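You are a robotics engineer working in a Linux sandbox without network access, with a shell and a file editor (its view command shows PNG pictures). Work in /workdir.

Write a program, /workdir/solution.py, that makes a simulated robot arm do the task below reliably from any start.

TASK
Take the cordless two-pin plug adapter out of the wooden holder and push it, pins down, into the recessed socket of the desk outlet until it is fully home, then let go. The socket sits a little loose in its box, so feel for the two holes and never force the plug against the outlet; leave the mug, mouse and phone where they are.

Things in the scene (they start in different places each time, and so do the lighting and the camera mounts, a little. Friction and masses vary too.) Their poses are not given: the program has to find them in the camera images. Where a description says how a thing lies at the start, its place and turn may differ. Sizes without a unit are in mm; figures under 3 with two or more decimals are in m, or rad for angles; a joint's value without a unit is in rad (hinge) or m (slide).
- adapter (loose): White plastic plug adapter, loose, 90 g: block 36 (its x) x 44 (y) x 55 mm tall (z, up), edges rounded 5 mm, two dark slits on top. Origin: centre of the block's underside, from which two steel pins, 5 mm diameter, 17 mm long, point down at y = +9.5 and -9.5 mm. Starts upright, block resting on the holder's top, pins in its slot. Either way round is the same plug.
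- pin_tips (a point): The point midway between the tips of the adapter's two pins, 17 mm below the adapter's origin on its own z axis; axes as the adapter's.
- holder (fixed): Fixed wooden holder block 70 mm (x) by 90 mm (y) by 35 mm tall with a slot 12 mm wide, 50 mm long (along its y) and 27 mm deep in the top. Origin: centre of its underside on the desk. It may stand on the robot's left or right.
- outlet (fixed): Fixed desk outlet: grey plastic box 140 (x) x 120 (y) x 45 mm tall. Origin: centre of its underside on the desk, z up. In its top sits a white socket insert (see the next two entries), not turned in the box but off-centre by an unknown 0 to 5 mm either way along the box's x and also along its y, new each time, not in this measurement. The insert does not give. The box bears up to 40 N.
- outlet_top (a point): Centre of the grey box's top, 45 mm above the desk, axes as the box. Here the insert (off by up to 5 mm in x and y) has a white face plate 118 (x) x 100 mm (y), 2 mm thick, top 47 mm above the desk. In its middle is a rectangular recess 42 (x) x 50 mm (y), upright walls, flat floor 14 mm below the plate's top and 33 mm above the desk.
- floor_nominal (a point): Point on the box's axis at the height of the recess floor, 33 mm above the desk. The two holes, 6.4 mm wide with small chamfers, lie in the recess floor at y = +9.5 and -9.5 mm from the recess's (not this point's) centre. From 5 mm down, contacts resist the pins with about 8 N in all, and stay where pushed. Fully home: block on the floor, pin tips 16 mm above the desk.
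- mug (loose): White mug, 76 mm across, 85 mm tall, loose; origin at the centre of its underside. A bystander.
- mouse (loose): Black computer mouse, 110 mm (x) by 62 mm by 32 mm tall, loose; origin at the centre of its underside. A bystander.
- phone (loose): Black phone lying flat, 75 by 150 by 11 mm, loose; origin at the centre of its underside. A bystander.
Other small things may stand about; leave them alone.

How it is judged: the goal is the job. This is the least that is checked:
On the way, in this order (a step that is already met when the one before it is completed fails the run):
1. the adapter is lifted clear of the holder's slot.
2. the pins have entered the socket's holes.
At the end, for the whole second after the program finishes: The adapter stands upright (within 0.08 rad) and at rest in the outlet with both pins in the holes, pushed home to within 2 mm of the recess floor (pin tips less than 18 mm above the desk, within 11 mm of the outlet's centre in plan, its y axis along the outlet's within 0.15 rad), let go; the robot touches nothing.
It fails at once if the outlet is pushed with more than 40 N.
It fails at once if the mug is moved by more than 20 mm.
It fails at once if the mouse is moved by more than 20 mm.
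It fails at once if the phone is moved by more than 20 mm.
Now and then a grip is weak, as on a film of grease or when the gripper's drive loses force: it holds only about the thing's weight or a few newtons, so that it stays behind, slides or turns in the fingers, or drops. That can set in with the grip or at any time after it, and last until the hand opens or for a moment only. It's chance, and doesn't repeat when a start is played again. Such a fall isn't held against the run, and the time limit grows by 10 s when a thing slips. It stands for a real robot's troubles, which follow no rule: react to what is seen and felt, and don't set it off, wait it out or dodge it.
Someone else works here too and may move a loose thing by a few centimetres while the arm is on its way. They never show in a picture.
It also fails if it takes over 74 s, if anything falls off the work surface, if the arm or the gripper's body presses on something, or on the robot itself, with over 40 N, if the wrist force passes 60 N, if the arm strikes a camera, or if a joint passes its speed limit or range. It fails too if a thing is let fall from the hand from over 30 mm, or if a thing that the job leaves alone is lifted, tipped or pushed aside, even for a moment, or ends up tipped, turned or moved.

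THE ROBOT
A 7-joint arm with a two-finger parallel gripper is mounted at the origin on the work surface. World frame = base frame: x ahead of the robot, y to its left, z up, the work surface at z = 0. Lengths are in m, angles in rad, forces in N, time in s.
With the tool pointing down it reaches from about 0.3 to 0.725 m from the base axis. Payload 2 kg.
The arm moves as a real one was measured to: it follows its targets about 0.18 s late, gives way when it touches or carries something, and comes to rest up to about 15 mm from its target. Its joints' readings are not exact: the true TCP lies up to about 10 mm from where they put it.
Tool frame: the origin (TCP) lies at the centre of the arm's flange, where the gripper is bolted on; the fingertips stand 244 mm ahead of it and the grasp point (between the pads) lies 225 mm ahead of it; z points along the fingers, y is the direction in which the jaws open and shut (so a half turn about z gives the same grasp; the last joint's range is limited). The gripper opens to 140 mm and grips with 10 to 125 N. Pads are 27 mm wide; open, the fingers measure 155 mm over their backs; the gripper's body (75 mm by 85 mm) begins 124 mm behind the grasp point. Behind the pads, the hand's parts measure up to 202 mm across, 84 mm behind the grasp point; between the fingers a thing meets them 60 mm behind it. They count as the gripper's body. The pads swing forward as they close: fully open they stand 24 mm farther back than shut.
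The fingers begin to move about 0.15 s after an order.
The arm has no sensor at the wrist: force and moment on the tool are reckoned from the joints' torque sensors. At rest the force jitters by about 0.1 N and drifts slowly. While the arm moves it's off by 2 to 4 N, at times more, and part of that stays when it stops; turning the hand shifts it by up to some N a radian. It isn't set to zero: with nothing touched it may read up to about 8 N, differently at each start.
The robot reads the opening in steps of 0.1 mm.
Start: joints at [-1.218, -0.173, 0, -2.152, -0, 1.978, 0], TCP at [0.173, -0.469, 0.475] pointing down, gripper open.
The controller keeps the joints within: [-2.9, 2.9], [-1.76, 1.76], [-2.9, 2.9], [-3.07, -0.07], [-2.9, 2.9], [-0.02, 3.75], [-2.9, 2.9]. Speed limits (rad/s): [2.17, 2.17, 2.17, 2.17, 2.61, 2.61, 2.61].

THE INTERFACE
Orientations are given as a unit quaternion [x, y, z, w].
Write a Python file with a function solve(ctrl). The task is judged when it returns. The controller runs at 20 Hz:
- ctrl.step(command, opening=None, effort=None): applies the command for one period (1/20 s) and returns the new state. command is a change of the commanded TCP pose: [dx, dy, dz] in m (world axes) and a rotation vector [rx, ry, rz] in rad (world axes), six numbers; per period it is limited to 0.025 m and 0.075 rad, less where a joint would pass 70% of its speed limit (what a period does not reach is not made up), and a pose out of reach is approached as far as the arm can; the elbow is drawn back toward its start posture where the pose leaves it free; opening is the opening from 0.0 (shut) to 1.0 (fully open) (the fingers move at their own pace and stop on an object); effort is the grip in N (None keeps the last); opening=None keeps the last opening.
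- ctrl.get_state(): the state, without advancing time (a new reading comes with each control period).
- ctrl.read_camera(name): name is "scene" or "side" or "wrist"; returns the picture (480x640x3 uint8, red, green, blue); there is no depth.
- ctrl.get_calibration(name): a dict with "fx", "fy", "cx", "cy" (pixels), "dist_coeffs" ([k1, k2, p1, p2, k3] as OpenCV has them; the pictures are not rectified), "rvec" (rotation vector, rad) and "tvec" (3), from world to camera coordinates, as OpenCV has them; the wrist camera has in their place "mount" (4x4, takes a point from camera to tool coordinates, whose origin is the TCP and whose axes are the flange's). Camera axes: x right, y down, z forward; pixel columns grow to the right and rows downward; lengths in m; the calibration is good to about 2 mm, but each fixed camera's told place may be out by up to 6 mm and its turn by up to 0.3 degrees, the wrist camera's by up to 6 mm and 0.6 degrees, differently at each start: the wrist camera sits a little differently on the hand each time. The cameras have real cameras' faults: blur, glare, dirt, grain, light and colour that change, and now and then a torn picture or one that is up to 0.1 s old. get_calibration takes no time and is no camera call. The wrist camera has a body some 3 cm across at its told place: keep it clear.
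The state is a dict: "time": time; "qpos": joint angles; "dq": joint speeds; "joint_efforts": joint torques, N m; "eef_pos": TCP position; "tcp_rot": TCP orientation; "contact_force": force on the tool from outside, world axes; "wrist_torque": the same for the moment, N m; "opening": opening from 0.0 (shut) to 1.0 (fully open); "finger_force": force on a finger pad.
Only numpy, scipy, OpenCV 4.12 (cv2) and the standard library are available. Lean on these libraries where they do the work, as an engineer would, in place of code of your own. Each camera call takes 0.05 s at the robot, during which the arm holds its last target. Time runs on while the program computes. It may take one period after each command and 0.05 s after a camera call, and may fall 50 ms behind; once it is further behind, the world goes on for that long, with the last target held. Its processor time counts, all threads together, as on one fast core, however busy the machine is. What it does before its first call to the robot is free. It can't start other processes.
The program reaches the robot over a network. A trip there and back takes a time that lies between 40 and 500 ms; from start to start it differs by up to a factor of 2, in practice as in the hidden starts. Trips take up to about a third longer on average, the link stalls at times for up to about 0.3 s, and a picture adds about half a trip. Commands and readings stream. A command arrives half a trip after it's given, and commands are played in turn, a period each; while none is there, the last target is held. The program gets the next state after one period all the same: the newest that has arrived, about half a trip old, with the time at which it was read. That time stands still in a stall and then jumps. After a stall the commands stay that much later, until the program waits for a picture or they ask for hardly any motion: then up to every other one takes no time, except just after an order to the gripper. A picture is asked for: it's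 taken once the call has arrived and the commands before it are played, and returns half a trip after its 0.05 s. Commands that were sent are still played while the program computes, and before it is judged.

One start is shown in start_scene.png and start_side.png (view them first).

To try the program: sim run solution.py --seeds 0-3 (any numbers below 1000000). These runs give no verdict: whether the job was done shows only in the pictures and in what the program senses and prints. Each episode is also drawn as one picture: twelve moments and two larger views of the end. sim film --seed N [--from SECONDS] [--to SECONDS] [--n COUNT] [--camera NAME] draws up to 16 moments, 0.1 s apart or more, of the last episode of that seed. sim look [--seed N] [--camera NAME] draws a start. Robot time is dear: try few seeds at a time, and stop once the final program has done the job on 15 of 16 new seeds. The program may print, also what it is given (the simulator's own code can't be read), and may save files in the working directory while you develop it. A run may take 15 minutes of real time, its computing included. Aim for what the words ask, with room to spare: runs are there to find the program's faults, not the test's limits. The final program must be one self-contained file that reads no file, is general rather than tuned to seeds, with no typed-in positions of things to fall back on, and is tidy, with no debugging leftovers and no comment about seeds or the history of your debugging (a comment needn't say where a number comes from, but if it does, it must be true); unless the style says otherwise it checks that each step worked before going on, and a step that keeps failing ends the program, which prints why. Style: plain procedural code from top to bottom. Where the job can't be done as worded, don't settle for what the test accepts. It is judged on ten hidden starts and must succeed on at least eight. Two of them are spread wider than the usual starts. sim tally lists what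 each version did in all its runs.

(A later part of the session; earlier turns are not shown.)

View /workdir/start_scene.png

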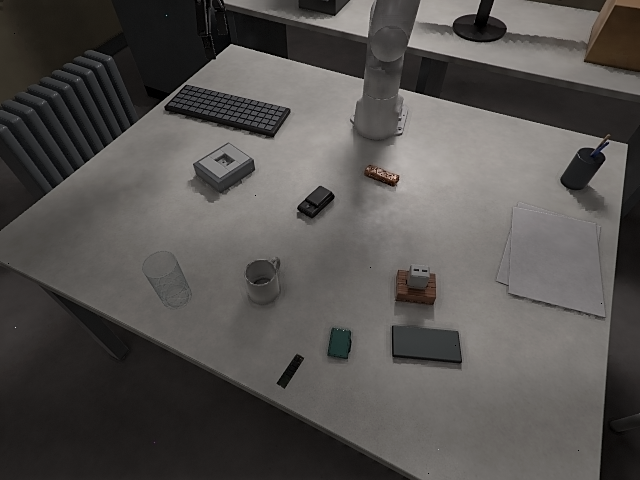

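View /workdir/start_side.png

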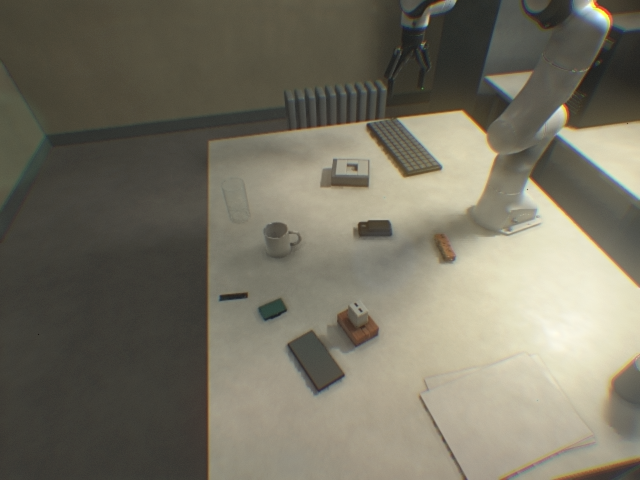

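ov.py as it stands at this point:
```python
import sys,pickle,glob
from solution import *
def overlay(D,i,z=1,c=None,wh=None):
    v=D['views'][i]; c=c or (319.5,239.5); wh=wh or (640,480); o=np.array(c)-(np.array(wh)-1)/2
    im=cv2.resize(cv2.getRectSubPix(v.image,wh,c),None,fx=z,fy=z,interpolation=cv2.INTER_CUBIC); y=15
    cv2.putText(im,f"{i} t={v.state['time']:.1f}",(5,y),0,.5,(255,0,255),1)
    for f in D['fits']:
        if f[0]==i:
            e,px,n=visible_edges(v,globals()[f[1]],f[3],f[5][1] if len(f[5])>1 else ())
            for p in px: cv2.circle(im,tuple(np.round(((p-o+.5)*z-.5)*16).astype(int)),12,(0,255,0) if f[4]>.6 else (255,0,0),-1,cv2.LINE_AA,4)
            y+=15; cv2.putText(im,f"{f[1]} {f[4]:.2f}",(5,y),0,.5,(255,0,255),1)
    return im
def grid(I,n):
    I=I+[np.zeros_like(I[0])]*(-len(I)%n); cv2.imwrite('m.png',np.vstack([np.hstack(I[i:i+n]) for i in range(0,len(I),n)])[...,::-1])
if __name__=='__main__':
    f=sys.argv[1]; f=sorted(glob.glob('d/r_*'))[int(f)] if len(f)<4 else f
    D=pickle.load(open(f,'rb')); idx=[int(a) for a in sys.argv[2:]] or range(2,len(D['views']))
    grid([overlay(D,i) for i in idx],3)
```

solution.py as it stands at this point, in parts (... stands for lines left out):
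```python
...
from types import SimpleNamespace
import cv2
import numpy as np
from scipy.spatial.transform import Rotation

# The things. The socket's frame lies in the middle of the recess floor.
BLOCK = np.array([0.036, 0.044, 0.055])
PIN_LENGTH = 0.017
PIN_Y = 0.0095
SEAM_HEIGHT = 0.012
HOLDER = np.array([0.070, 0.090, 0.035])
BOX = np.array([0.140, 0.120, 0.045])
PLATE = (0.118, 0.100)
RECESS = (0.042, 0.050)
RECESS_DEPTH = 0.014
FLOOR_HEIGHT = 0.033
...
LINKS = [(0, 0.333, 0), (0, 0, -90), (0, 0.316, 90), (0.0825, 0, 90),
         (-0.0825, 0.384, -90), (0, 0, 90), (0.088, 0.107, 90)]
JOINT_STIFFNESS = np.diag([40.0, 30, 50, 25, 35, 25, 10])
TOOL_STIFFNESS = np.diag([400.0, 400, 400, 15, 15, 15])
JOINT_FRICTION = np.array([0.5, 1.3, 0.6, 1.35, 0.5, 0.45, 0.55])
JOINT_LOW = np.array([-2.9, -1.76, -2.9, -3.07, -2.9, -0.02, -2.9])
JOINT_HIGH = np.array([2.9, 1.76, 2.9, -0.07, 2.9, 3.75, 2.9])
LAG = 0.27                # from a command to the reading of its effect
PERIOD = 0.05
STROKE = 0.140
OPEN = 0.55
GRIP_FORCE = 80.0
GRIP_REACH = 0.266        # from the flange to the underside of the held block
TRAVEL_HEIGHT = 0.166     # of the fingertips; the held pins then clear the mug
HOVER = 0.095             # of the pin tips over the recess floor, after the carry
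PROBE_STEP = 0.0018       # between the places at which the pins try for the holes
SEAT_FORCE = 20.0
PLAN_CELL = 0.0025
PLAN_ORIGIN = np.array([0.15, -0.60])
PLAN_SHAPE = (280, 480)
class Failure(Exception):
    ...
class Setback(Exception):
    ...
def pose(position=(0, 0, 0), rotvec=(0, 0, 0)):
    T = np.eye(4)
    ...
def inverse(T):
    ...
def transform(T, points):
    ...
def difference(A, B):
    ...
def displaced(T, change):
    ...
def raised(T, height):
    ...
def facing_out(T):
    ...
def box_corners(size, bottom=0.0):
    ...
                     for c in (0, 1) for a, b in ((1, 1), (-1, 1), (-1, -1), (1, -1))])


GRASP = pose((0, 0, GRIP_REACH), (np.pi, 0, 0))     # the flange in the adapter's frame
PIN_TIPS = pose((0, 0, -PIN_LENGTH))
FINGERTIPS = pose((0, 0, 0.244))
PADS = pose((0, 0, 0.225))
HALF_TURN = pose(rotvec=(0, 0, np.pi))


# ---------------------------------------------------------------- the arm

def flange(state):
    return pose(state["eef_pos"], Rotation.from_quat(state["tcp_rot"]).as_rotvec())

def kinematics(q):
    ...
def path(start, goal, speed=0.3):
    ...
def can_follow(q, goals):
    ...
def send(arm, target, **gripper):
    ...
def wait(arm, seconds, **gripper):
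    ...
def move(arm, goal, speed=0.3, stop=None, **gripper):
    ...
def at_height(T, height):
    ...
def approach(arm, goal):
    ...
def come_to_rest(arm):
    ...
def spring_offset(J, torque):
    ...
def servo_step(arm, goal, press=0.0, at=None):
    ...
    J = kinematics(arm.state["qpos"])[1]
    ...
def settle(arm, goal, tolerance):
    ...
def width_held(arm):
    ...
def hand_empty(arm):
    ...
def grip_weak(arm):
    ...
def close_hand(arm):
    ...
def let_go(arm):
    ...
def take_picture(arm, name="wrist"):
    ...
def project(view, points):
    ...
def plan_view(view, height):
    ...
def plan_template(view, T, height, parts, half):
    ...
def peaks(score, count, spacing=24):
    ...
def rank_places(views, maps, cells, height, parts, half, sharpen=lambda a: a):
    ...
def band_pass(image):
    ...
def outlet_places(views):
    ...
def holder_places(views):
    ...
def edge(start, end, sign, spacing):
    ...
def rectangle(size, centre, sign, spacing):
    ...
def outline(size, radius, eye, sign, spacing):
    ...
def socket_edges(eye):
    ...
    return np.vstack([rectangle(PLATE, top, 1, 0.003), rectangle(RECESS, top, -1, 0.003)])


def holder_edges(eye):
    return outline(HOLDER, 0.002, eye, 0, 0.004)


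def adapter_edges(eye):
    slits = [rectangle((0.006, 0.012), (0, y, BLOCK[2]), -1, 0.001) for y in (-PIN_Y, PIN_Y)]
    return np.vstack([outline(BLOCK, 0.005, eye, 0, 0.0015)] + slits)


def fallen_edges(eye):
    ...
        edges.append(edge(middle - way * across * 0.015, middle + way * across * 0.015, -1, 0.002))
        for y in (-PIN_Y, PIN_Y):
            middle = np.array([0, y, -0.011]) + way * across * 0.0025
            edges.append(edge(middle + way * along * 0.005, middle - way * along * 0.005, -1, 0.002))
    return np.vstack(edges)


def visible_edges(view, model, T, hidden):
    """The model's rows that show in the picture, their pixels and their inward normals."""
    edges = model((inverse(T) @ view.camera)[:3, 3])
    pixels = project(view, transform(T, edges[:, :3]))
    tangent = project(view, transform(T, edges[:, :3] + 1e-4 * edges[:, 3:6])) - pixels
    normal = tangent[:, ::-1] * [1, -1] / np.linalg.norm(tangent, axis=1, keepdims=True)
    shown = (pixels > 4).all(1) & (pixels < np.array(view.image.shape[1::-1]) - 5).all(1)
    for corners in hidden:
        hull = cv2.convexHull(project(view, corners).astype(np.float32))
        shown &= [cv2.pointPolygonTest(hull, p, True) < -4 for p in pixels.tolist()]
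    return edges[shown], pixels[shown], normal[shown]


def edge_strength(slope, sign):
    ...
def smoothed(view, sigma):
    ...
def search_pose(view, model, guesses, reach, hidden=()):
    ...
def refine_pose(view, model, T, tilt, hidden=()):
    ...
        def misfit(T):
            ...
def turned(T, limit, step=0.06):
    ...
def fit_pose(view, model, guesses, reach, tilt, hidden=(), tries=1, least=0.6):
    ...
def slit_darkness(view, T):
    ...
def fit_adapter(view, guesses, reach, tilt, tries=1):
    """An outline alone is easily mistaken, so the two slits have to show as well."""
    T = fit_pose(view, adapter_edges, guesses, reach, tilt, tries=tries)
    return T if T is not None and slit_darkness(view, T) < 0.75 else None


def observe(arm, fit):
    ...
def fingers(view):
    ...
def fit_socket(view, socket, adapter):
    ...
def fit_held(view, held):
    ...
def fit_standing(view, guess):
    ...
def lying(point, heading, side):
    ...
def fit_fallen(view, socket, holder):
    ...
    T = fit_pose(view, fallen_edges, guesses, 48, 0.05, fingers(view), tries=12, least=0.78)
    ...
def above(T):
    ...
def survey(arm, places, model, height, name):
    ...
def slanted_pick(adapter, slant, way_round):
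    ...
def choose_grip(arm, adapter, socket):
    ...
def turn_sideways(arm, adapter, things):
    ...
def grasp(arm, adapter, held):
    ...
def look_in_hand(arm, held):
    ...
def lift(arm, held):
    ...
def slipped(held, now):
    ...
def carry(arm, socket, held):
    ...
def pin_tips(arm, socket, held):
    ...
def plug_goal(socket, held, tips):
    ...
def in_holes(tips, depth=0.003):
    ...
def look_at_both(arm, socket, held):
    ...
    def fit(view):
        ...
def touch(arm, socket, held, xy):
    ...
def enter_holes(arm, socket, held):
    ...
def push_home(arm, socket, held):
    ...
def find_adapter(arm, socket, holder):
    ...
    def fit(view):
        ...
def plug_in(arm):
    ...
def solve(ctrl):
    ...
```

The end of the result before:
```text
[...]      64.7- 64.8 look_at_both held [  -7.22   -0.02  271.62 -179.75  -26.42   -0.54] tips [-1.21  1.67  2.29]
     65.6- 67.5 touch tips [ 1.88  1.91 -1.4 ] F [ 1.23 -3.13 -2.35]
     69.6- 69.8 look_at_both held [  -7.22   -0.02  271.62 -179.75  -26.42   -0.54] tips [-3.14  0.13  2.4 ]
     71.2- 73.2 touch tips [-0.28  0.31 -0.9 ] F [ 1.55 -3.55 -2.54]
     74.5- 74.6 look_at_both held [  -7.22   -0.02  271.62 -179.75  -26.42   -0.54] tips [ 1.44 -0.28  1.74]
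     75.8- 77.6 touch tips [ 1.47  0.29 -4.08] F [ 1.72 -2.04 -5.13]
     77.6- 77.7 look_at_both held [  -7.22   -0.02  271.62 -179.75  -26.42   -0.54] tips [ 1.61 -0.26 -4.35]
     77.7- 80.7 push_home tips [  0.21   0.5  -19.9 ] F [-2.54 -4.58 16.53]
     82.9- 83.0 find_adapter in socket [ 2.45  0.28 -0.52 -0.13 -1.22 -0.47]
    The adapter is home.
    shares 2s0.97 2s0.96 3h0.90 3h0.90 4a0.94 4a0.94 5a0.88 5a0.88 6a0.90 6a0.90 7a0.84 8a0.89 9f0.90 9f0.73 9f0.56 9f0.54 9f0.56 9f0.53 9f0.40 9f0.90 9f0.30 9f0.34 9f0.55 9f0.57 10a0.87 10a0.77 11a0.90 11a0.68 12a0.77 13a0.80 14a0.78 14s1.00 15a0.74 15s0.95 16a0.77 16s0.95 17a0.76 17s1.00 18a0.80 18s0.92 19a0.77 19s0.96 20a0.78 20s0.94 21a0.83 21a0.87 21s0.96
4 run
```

```bash
cd /workdir; python3 - <<'E'
from ov import *
L=lambda n:pickle.load(open(f'd/r_{n}.pk','rb'))
import os; print(os.listdir('d'))
X=[L(f[4:-3]) for f in sorted(glob.glob('d/r_*'))]
grid([overlay(D,16,4,(285,300),(220,230)) for D in X],2)
E
```

View /workdir/m.png

```text
['p1_1799215377.039.pk', 'p0_1799215164.454.pk', 'p0_1799215251.438.pk', 'p0_1799215261.786.pk', 'p0_1799215251.538.pk', 'r_1799217388_702.pk', 'r_1799217388_3073.pk', 'p0_1799215266.453.pk', 'p0_1799215261.749.pk', 'p0_1799215257.817.pk', 'r_1799217388_3152.pk', 'p2.pk', 'p0_1799215268.734.pk', 'p1_1799215374.035.pk', 'p0_1799215251.209.pk', 'r_1799217388_1893.pk', 'p0_1799215260.718.pk', 'p0_1799215166.537.pk', 'p0_1799215251.681.pk']
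```

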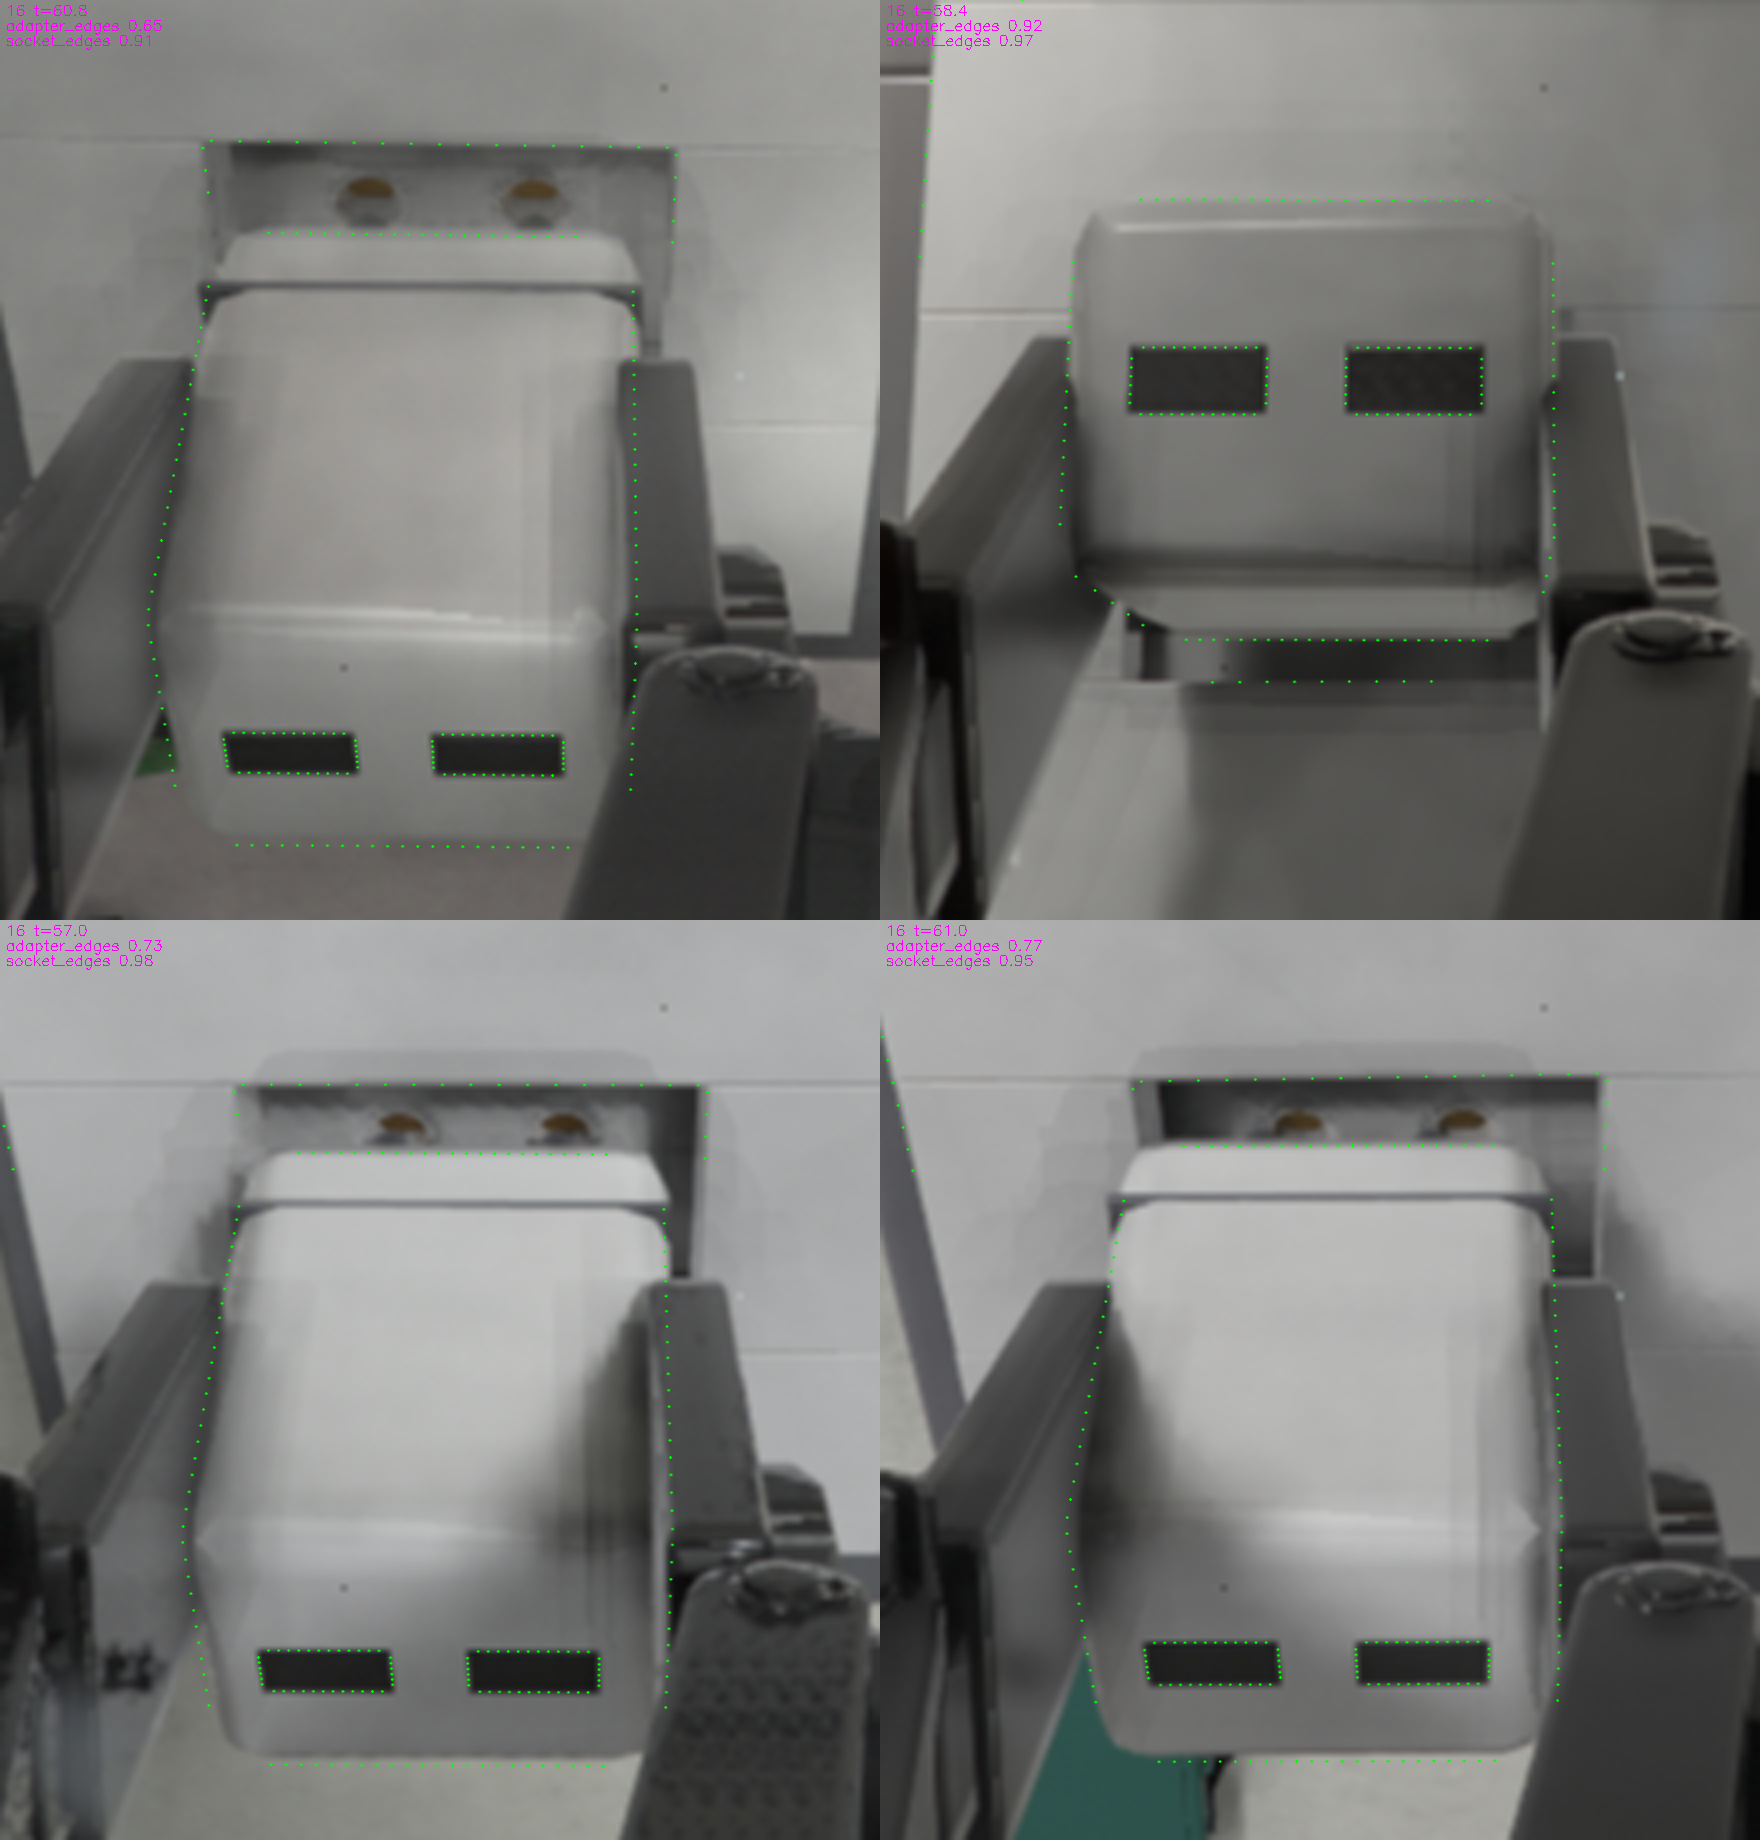

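```bash
cd /workdir; cat > cal2.py <<'E'
from ov import *
import solution as S
np.set_printoptions(suppress=True,linewidth=200,precision=2)
def six(T): return np.r_[T[:3,3]*1000,Rotation.from_matrix(T[:3,:3]).as_euler('xyz',degrees=True)]
def prof(v,P,d,steps):
    im=smoothed(v,.5).mean(2)
    px=project(v,P[:,None]+steps[:,None]*d).astype(np.float32)
    return cv2.remap(im,px,None,cv2.INTER_CUBIC).mean(0)
slits=lambda eye: np.vstack([rectangle((.006,.012),(0,y,.055),-1,.0007) for y in(-PIN_Y,PIN_Y)])
rows=[]
for f in sorted(glob.glob('d/r_*')+glob.glob('old/r_*')+glob.glob('drop/r_*')):
    D=pickle.load(open(f,'rb')); F=D['fits']; best={}
    for x in F:
        if x[1]=='adapter_edges' and x[4]>.7 and slit_darkness(D['views'][x[0]],x[3])<.6: best[x[0]]=x[3]
    for i,A in best.items():
        v=D['views'][i]; Sk=[x[3] for x in F if x[0]==i and x[1]=='socket_edges']
        if not(Sk and i==len(D['views'])-1 and (inverse(Sk[0])@A)[2,3]<.003): continue
        Sk=Sk[0]; A=A.copy(); A[:3,:3]=Sk[:3,:3] if Sk[:3,0]@A[:3,0]>0 else (Sk@HALF_TURN)[:3,:3]
        A,_=refine_pose(v,slits,A,1e-4); eye=(inverse(A)@v.camera)[:3,3]; sg=np.sign(eye[0])
        ys=np.linspace(-.012,.012,12); st=np.arange(-.005,.005,.0001)
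        p=prof(v,transform(A,np.c_[ys*0+sg*.018,ys,ys*0+.012]),A[:3,2],st); r=cv2.GaussianBlur(p[None],(0,0),15)[0]-p
        q=prof(v,transform(A,np.c_[ys*0-sg*.0165,ys,ys*0+.0535]),-sg*A[:3,0],st*.6); g=np.abs(np.gradient(q))
        print(f[-12:],i,'angle',np.degrees(np.arctan2(eye[0],eye[2]-.03)).round(),six(inverse(Sk)@A)[:3],'seam',round(12+st[r[10:-10].argmax()+10]*1e3,1),'far',round(st[g.argmax()]*600,1))
    for i,A in best.items():
        v=D['views'][i]; eye=(inverse(A)@v.camera)[:3,3]; sg=np.sign(eye[0]); ang=np.degrees(np.arctan2(eye[0],eye[2]-.03))
        ys=np.linspace(-.012,.012,12); st=np.arange(-.004,.004,.0001)
        p=prof(v,transform(A,np.c_[ys*0+sg*.018,ys,ys*0+.012]),A[:3,2],st); r=cv2.GaussianBlur(p[None],(0,0),15)[0]-p
        if i in(6,7) or abs(ang)>40: rows.append((abs(ang),12+st[r[5:-5].argmax()+5]*1e3))
rows=np.array(rows)
for m in(rows[:,0]<40,rows[:,0]>40): print(np.median(rows[m],0),rows[m,1])
E
python3 cal2.py; python3 - <<'E'
from ov import *
D=pickle.load(open('drop/r_1799216830_3152.pk','rb'));v=D['views'][-3]
E=pickle.load(open('drop/r_1799216830_3073.pk','rb'));w=E['views'][-3]
G=pickle.load(open('d/r_1799217388_702.pk','rb'))
z=lambda im,c:cv2.resize(cv2.getRectSubPix(im,(110,110),c),None,fx=8,fy=8,interpolation=cv2.INTER_CUBIC)
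G['fits']=[]
grid([z(G['views'][12].image,(280,360)),z(G['views'][12].image,(280,250))],2)
E
```

View /workdir/m.png

```text
17388_702.pk 21 angle -39.0 [ 1.02  0.44 -0.24] seam 11.1 far 2.8
16732_310.pk 20 angle -15.0 [-0.4   0.59  0.15] seam 10.8 far -1.2
7129_3073.pk 17 angle -38.0 [ 0.38 -0.15  0.  ] seam 11.2 far -1.6
519.52251.pk 12 angle -16.0 [ 0.37 -0.31 -0.72] seam 10.2 far -1.4
519.52325.pk 12 angle -15.0 [-0.24 -0.2  -0.22] seam 8.0 far -1.6
519.52687.pk 12 angle -15.0 [ 0.66 -0.1  -1.65] seam 8.2 far -1.3
566.48264.pk 12 angle -15.0 [ 0.29 -0.47 -1.06] seam 12.8 far 0.1
570.98608.pk 12 angle -15.0 [ 0.36  0.2  -1.4 ] seam 8.9 far -1.6
[19.59 11.8 ] [11.4 11.4 12.3 12.1 11.9 12.5 11.9 12.7 12.1 11.8 12.  11.  11.  11.8 11.3 12.1 11.9 11.3 11.1 11.8 12.3 12.  12.4 11.8 12.6 11.1 11.  10.9 11.3 10.6 10.8 11.1 11.9 12.  11.7 11.7 11.2 11.4 12.
 11.8 11.1 11.3]
[47.66 11.3 ] [11.8 11.4 11.4 11.3 11.8 11.6 11.4 11.3 11.3 11.  11.  11.  11.  11.  11.  11.9 12.  11.6 11.2 11.1 11.2 11.2 11.2 11.3 11.2 11.1 12.3 11.9 11.9 11.7 11.6 11.1 10.7]
```

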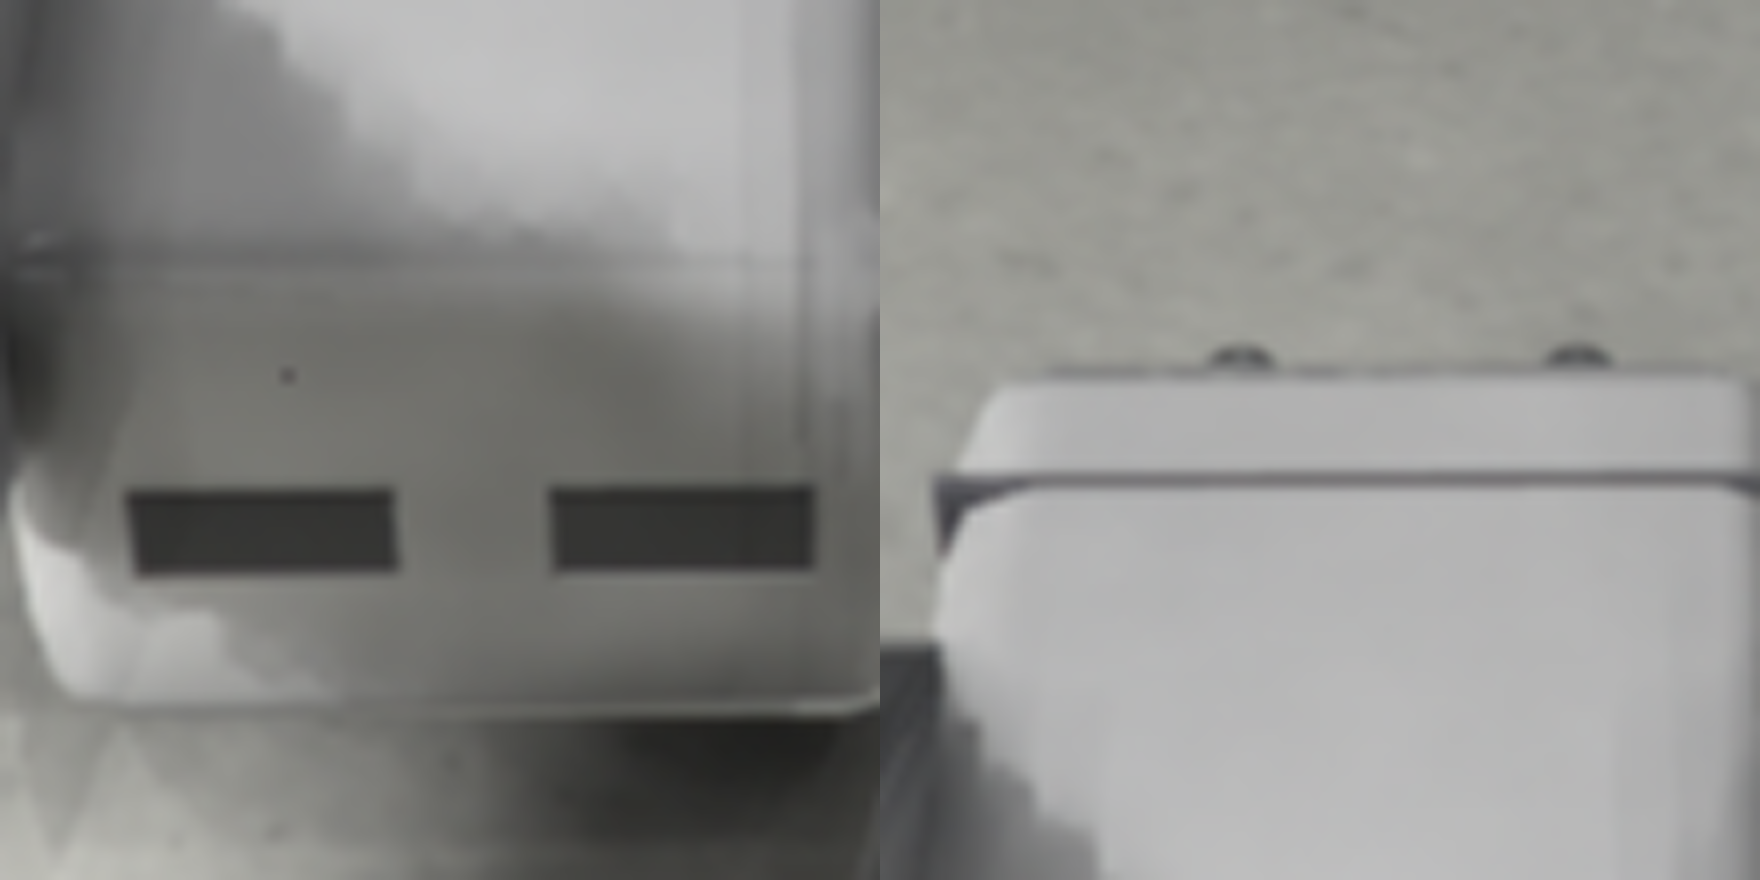

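```bash
cd /workdir; python3 - <<'E'
s=open('solution.py').read()
def rep(a,b):
    global s
    assert s.count(a)==1,a
    s=s.replace(a,b)
def between(a,b,new):
    global s
    i=s.index(a); j=s.index(b,i); s=s[:i]+new+s[j:]
rep("SEAM_HEIGHT = 0.012","SEAM_HEIGHT = 0.0114")
rep("slit_darkness(view, T) < 0.75","slit_darkness(view, T) < 0.7")
between("def adapter_edges","def visible_edges",'''def facing_side(eye):
    """Unit vectors out of the adapter's side that faces the eye, and across that side."""
    out = np.eye(3)[np.argmax(np.abs(eye[:2]) - BLOCK[:2] / 2)]
    out = out * np.sign(out @ eye)
    return out, np.cross(out, UP)


def seam(eye, spacing):
    """The thin dark line round the adapter, as two edges about two pixels apart."""
    out, across = facing_side(eye)
    middle = out * (BLOCK / 2 + 0.0002) + SEAM_HEIGHT * UP
    distance = np.linalg.norm(eye - middle)
    facing = (eye - middle) @ out / distance
    if facing < 0.15:
        return []
    half = distance / 600 / facing
    return [edge(middle + way * (half * UP - 0.015 * across), middle + way * (half * UP + 0.015 * across),
                 -1, spacing) for way in (-1, 1)]


def adapter_edges(eye):
    slits = [rectangle(SLIT, (0, y, BLOCK[2]), -1, 0.001) for y in (-PIN_Y, PIN_Y)]
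    return np.vstack([outline(BLOCK, 0.005, eye, 0, 0.0015)] + slits + seam(eye, 0.003))


def fallen_edges(eye):
    """The adapter from the side: a light block with its seam and its pins."""
    across = facing_side(eye)[1]
    pins = [edge(middle + way * 0.005 * UP, middle - way * 0.005 * UP, -1, 0.002)
            for way in (-1, 1) for y in (-PIN_Y, PIN_Y)
            for middle in [np.array([0, y, -0.011]) + way * 0.0025 * across]]
    return np.vstack([outline(BLOCK, 0.005, eye, 1, 0.002)] + pins + seam(eye, 0.002))


''')
rep("SEAM_HEIGHT = 0.0114\n","SEAM_HEIGHT = 0.0114\nSLIT = (0.006, 0.012)\n")
rep("HALF_TURN = pose(rotvec=(0, 0, np.pi))","HALF_TURN = pose(rotvec=(0, 0, np.pi))\nUP = np.array([0, 0, 1.0])")
open('solution.py','w').write(s)
E
cat > replay.py <<'E'
from ov import *
np.set_printoptions(suppress=True,linewidth=200,precision=2)
def six(T): return np.r_[T[:3,3]*1000,Rotation.from_matrix(T[:3,:3]).as_euler('xyz',degrees=True)]
for f in sorted(glob.glob('d/r_*')+glob.glob('old/r_17992165*')+glob.glob('drop/r_*_310.pk')):
    D=pickle.load(open(f,'rb')); F=D['fits']; print(f); held=None; n=0
    for i,v in enumerate(D['views']):
        A=[x for x in F if x[0]==i and x[1]=='adapter_edges' and x[4]>.6]
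        if not A or v.opening>.05 or v.state['finger_force']<30: held=None; continue
        old=inverse(v.flange)@A[0][3]
        if held is None:
            held=old.copy(); e=Rotation.from_matrix(old[:3,:3]).as_euler('xyz'); held[:3,:3]=Rotation.from_euler('xyz',[np.pi,np.radians(28*round(np.degrees(e[1])/28)),0]).as_matrix(); n=0
        n+=1
        if n>5: continue
        held=fit_held(v,held); q=refine_pose(v,adapter_edges,v.flange@held,.001)[1]
        Sk=[x for x in F if x[0]==i and x[1]=='socket_edges']
        print(' ',i,six(held),round(q,2),'tip shift',((held-old)@PIN_TIPS)[:3,3]*1e3,(inverse(Sk[0][3])@v.flange@held@PIN_TIPS)[:3,3]*1e3 if Sk else '')
E
python3 replay.py
```

```text
d/r_1799217388_1893.pk
  7 [   0.05    4.01  266.65 -180.      1.23    0.1 ] 0.84 tip shift [0.36 0.01 0.1 ] 
  8 [   0.12    4.01  266.63 -179.99    1.33    0.1 ] 0.89 tip shift [0.35 0.01 0.06] 
  13 [ -6.08   3.9  273.91 179.37 -27.91   1.36] 0.84 tip shift [0.2  0.02 0.25] 
  14 [ -6.06   3.88 273.73 179.42 -27.76   1.26] 0.81 tip shift [ 0.06 -0.    0.06] 
  15 [ -6.57   3.98 273.01 179.52 -27.76   1.04] 0.68 tip shift [-0.37 -0.04 -0.39] [ 3.51 -5.17 85.4 ]
  16 [ -6.63   3.99 272.91 179.56 -27.78   0.96] 0.7 tip shift [-0.24 -0.03 -0.26] [ 0.59 -1.53  4.  ]
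  17 [ -6.65   3.98 272.89 179.58 -27.79   0.93] 0.7 tip shift [-0.15 -0.03 -0.12] [-0.7  -3.34  3.85]
d/r_1799217388_3073.pk
  7 [  -0.3     0.35  264.91 -180.      0.97    0.05] 0.87 tip shift [0.66 0.01 0.09] 
  8 [  -3.78    0.18  263.1  -180.     -1.87    0.06] 0.87 tip shift [-3.61 -0.15 -1.62] 
  12 [  8.03   0.33 269.8  179.95  28.2   -0.11] 0.87 tip shift [ 0. -0.  0.] 
  13 [  9.47   0.4  270.15 179.94  29.57  -0.14] 0.85 tip shift [0.   0.   0.01] 
  14 [  8.67   0.33 271.05 179.99  28.28  -0.02] 0.84 tip shift [ 0.01 -0.   -0.01] [-0.19  7.16 92.13]
  15 [   9.13    0.43  272.17 -179.91   28.28    0.18] 0.93 tip shift [-0.32 -0.02 -0.12] [-0.81 -1.    2.94]
  16 [   9.14    0.44  272.2  -179.91   28.28    0.18] 0.93 tip shift [-0.3  -0.02 -0.15] [-1.05 -0.78  1.68]
d/r_1799217388_3152.pk
  7 [  0.09   0.61 267.67 179.99   1.51  -0.36] 0.86 tip shift [0.77 0.02 0.18] 
  8 [  0.13   0.61 267.5  179.99   1.61  -0.33] 0.81 tip shift [0.73 0.01 0.02] 
  12 [ -6.44   0.64 273.22 179.8  -27.62   0.43] 0.86 tip shift [0.32 0.02 0.39] 
  13 [ -6.4    0.62 273.04 179.82 -27.41   0.39] 0.78 tip shift [0.08 0.   0.06] 
  14 [ -6.79   0.71 272.52 179.74 -27.33   0.56] 0.73 tip shift [0.36 0.03 0.38] [  3.53 -12.83  86.83]
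  15 [ -6.79   0.69 272.38 179.74 -27.21   0.57] 0.77 tip shift [-0.27 -0.03 -0.37] [-0.9  -3.15  2.41]
  16 [ -6.77   0.69 272.35 179.74 -27.15   0.59] 0.79 tip shift [-0.21 -0.03 -0.37] [-1.5  -1.75  3.04]
d/r_1799217388_702.pk
  7 [  -1.99   -0.35  265.55 -180.     -1.81   -0.18] 0.68 tip shift [-3.51 -0.1  -1.37] 
  8 [   1.58   -0.2   267.51 -180.      1.05   -0.22] 0.87 tip shift [0.73 0.04 0.55] 
  12 [  -7.17    0.02  271.99 -179.75  -26.58   -0.55] 0.87 tip shift [0.73 0.05 0.85] 
  13 [  -7.13   -0.02  271.63 -179.78  -26.29   -0.48] 0.88 tip shift [0.12 0.01 0.03] 
  14 [  -7.49   -0.18  271.03 -179.87  -26.09   -0.29] 0.81 tip shift [-0.05  0.   -0.1 ] [ 3.07 -2.7  87.  ]
  15 [  -7.5    -0.21  270.9  -179.88  -26.     -0.26] 0.76 tip shift [0.22 0.01 0.13] [-0.28 -4.53  3.11]
  16 [  -7.48   -0.19  271.02 -179.89  -26.06   -0.24] 0.8 tip shift [0.2  0.01 0.11] [-1.61 -3.1   3.93]
drop/r_1799216732_310.pk
  7 [ -2.12   6.45 266.13 179.99   0.79   0.07] 0.75 tip shift [0.76 0.01 0.07] 
  8 [ -2.12   6.44 266.03 179.99   0.84   0.06] 0.78 tip shift [ 0.79 -0.01 -0.05] 
  9 [ -2.08   6.37 266.15 179.99   0.85   0.03] 0.77 tip shift [-2.64 -0.2  -0.4 ] [-4.8  -2.41 92.56]
  10 [ -2.09   6.37 266.13 179.98   0.85   0.02] 0.75 tip shift [ 0.84 -0.01 -0.11] [-1.34 -5.38  3.61]
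  11 [ -2.09   6.38 266.14 179.98   0.85   0.03] 0.76 tip shift [ 0.84 -0.   -0.08] [-0.48 -2.12  3.09]
old/r_1799216519.52251.pk
  7 [ -3.59   6.23 264.04 180.    -2.1    0.07] 0.75 tip shift [-3.63 -1.08 -2.06] 
  8 [ -3.64   6.31 264.63 180.    -2.42   0.03] 0.82 tip shift [-3.81 -1.29 -1.48] 
  9 [ -0.06   6.5  266.79 179.99   0.4    0.05] 0.85 tip shift [-1.43 -1.41 -0.02] [-3.17  0.57 92.12]
  10 [ -0.18   6.45 266.27 179.99   0.52   0.05] 0.72 tip shift [-0.26 -1.14 -0.21] [-1.47 -1.83  4.94]
  11 [ -3.62   6.2  264.19 179.99  -2.17   0.07] 0.69 tip shift [-3.85 -1.34 -2.29] [-3.87 -0.14 -5.45]
old/r_1799216519.52325.pk
  7 [  -2.01   -0.55  266.64 -180.      0.65    0.43] 0.91 tip shift [ 0.42 -0.35 -0.18] 
  8 [ -1.98  -0.53 266.61 180.     0.69   0.47] 0.86 tip shift [ 0.46 -0.37 -0.24] 
  9 [ -1.87  -0.41 266.98 180.     0.62   0.54] 0.86 tip shift [-0.96 -0.77 -0.28] [ 1.55  3.73 92.62]
  10 [ -1.88  -0.41 266.97 180.     0.64   0.47] 0.86 tip shift [ 0.33 -0.32 -0.03] [ 0.58 -3.74  5.21]
  11 [ -1.91  -0.43 266.88 180.     0.64   0.46] 0.89 tip shift [ 0.38 -0.24 -0.15] [-0.1  -0.01 -5.19]
old/r_1799216519.52687.pk
  7 [ -1.16  -2.61 266.4  180.     0.92   0.02] 0.9 tip shift [ 0.31 -0.49 -0.34] 
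  8 [ -1.16  -2.61 266.33 180.     0.95   0.02] 0.91 tip shift [ 0.31 -0.48 -0.4 ] 
  9 [ -1.06  -2.51 266.87 180.     0.75   0.11] 0.91 tip shift [ 0.33 -0.44 -0.21] [-3.43  1.09 92.07]
  10 [ -1.09  -2.5  266.8  179.99   0.76   0.09] 0.89 tip shift [ 0.39 -0.85 -0.43] [ 2.09 -0.23  4.09]
  11 [ -1.12  -2.51 266.72 179.99   0.76   0.1 ] 0.87 tip shift [ 0.39 -1.07 -0.45] [ 0.36 -0.3  -4.97]
old/r_1799216566.48264.pk
  7 [  -0.93    1.56  266.15 -180.      0.58    0.39] 0.9 tip shift [ 0.52 -0.02 -0.02] 
  8 [  -0.94    1.54  266.01 -180.      0.63    0.37] 0.87 tip shift [ 0.56  0.02 -0.13] 
  9 [ -0.9    1.62 266.08 180.     0.6    0.32] 0.88 tip shift [ 0.35 -0.13 -0.21] [-6.51  1.18 92.96]
  10 [ -0.93   1.6  265.93 180.     0.65   0.33] 0.88 tip shift [ 0.45 -0.04 -0.08] [ 0.79 -1.67  4.43]
  11 [ -0.94   1.58 265.93 180.     0.64   0.35] 0.91 tip shift [ 0.38  0.02 -0.08] [ 0.21 -0.59 -4.64]
old/r_1799216570.98608.pk
  7 [  -2.11    1.68  266.   -180.      0.4     0.49] 0.93 tip shift [ 0.35  0.28 -0.01] 
  8 [  -2.08    1.67  265.91 -180.      0.46    0.54] 0.92 tip shift [ 0.44  0.41 -0.04] 
  9 [ -1.87   1.7  266.97 180.     0.06   0.84] 0.89 tip shift [0.59 0.61 0.49] [ 1.29 -7.52 91.82]
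  10 [ -1.94   1.67 266.75 180.     0.11   0.76] 0.83 tip shift [0.65 0.69 0.42] [-0.46 -3.61  3.96]
  11 [ -2.     1.65 266.38 180.     0.24   0.62] 0.82 tip shift [0.57 0.72 0.18] [ 0.34 -0.17 -5.62]
```

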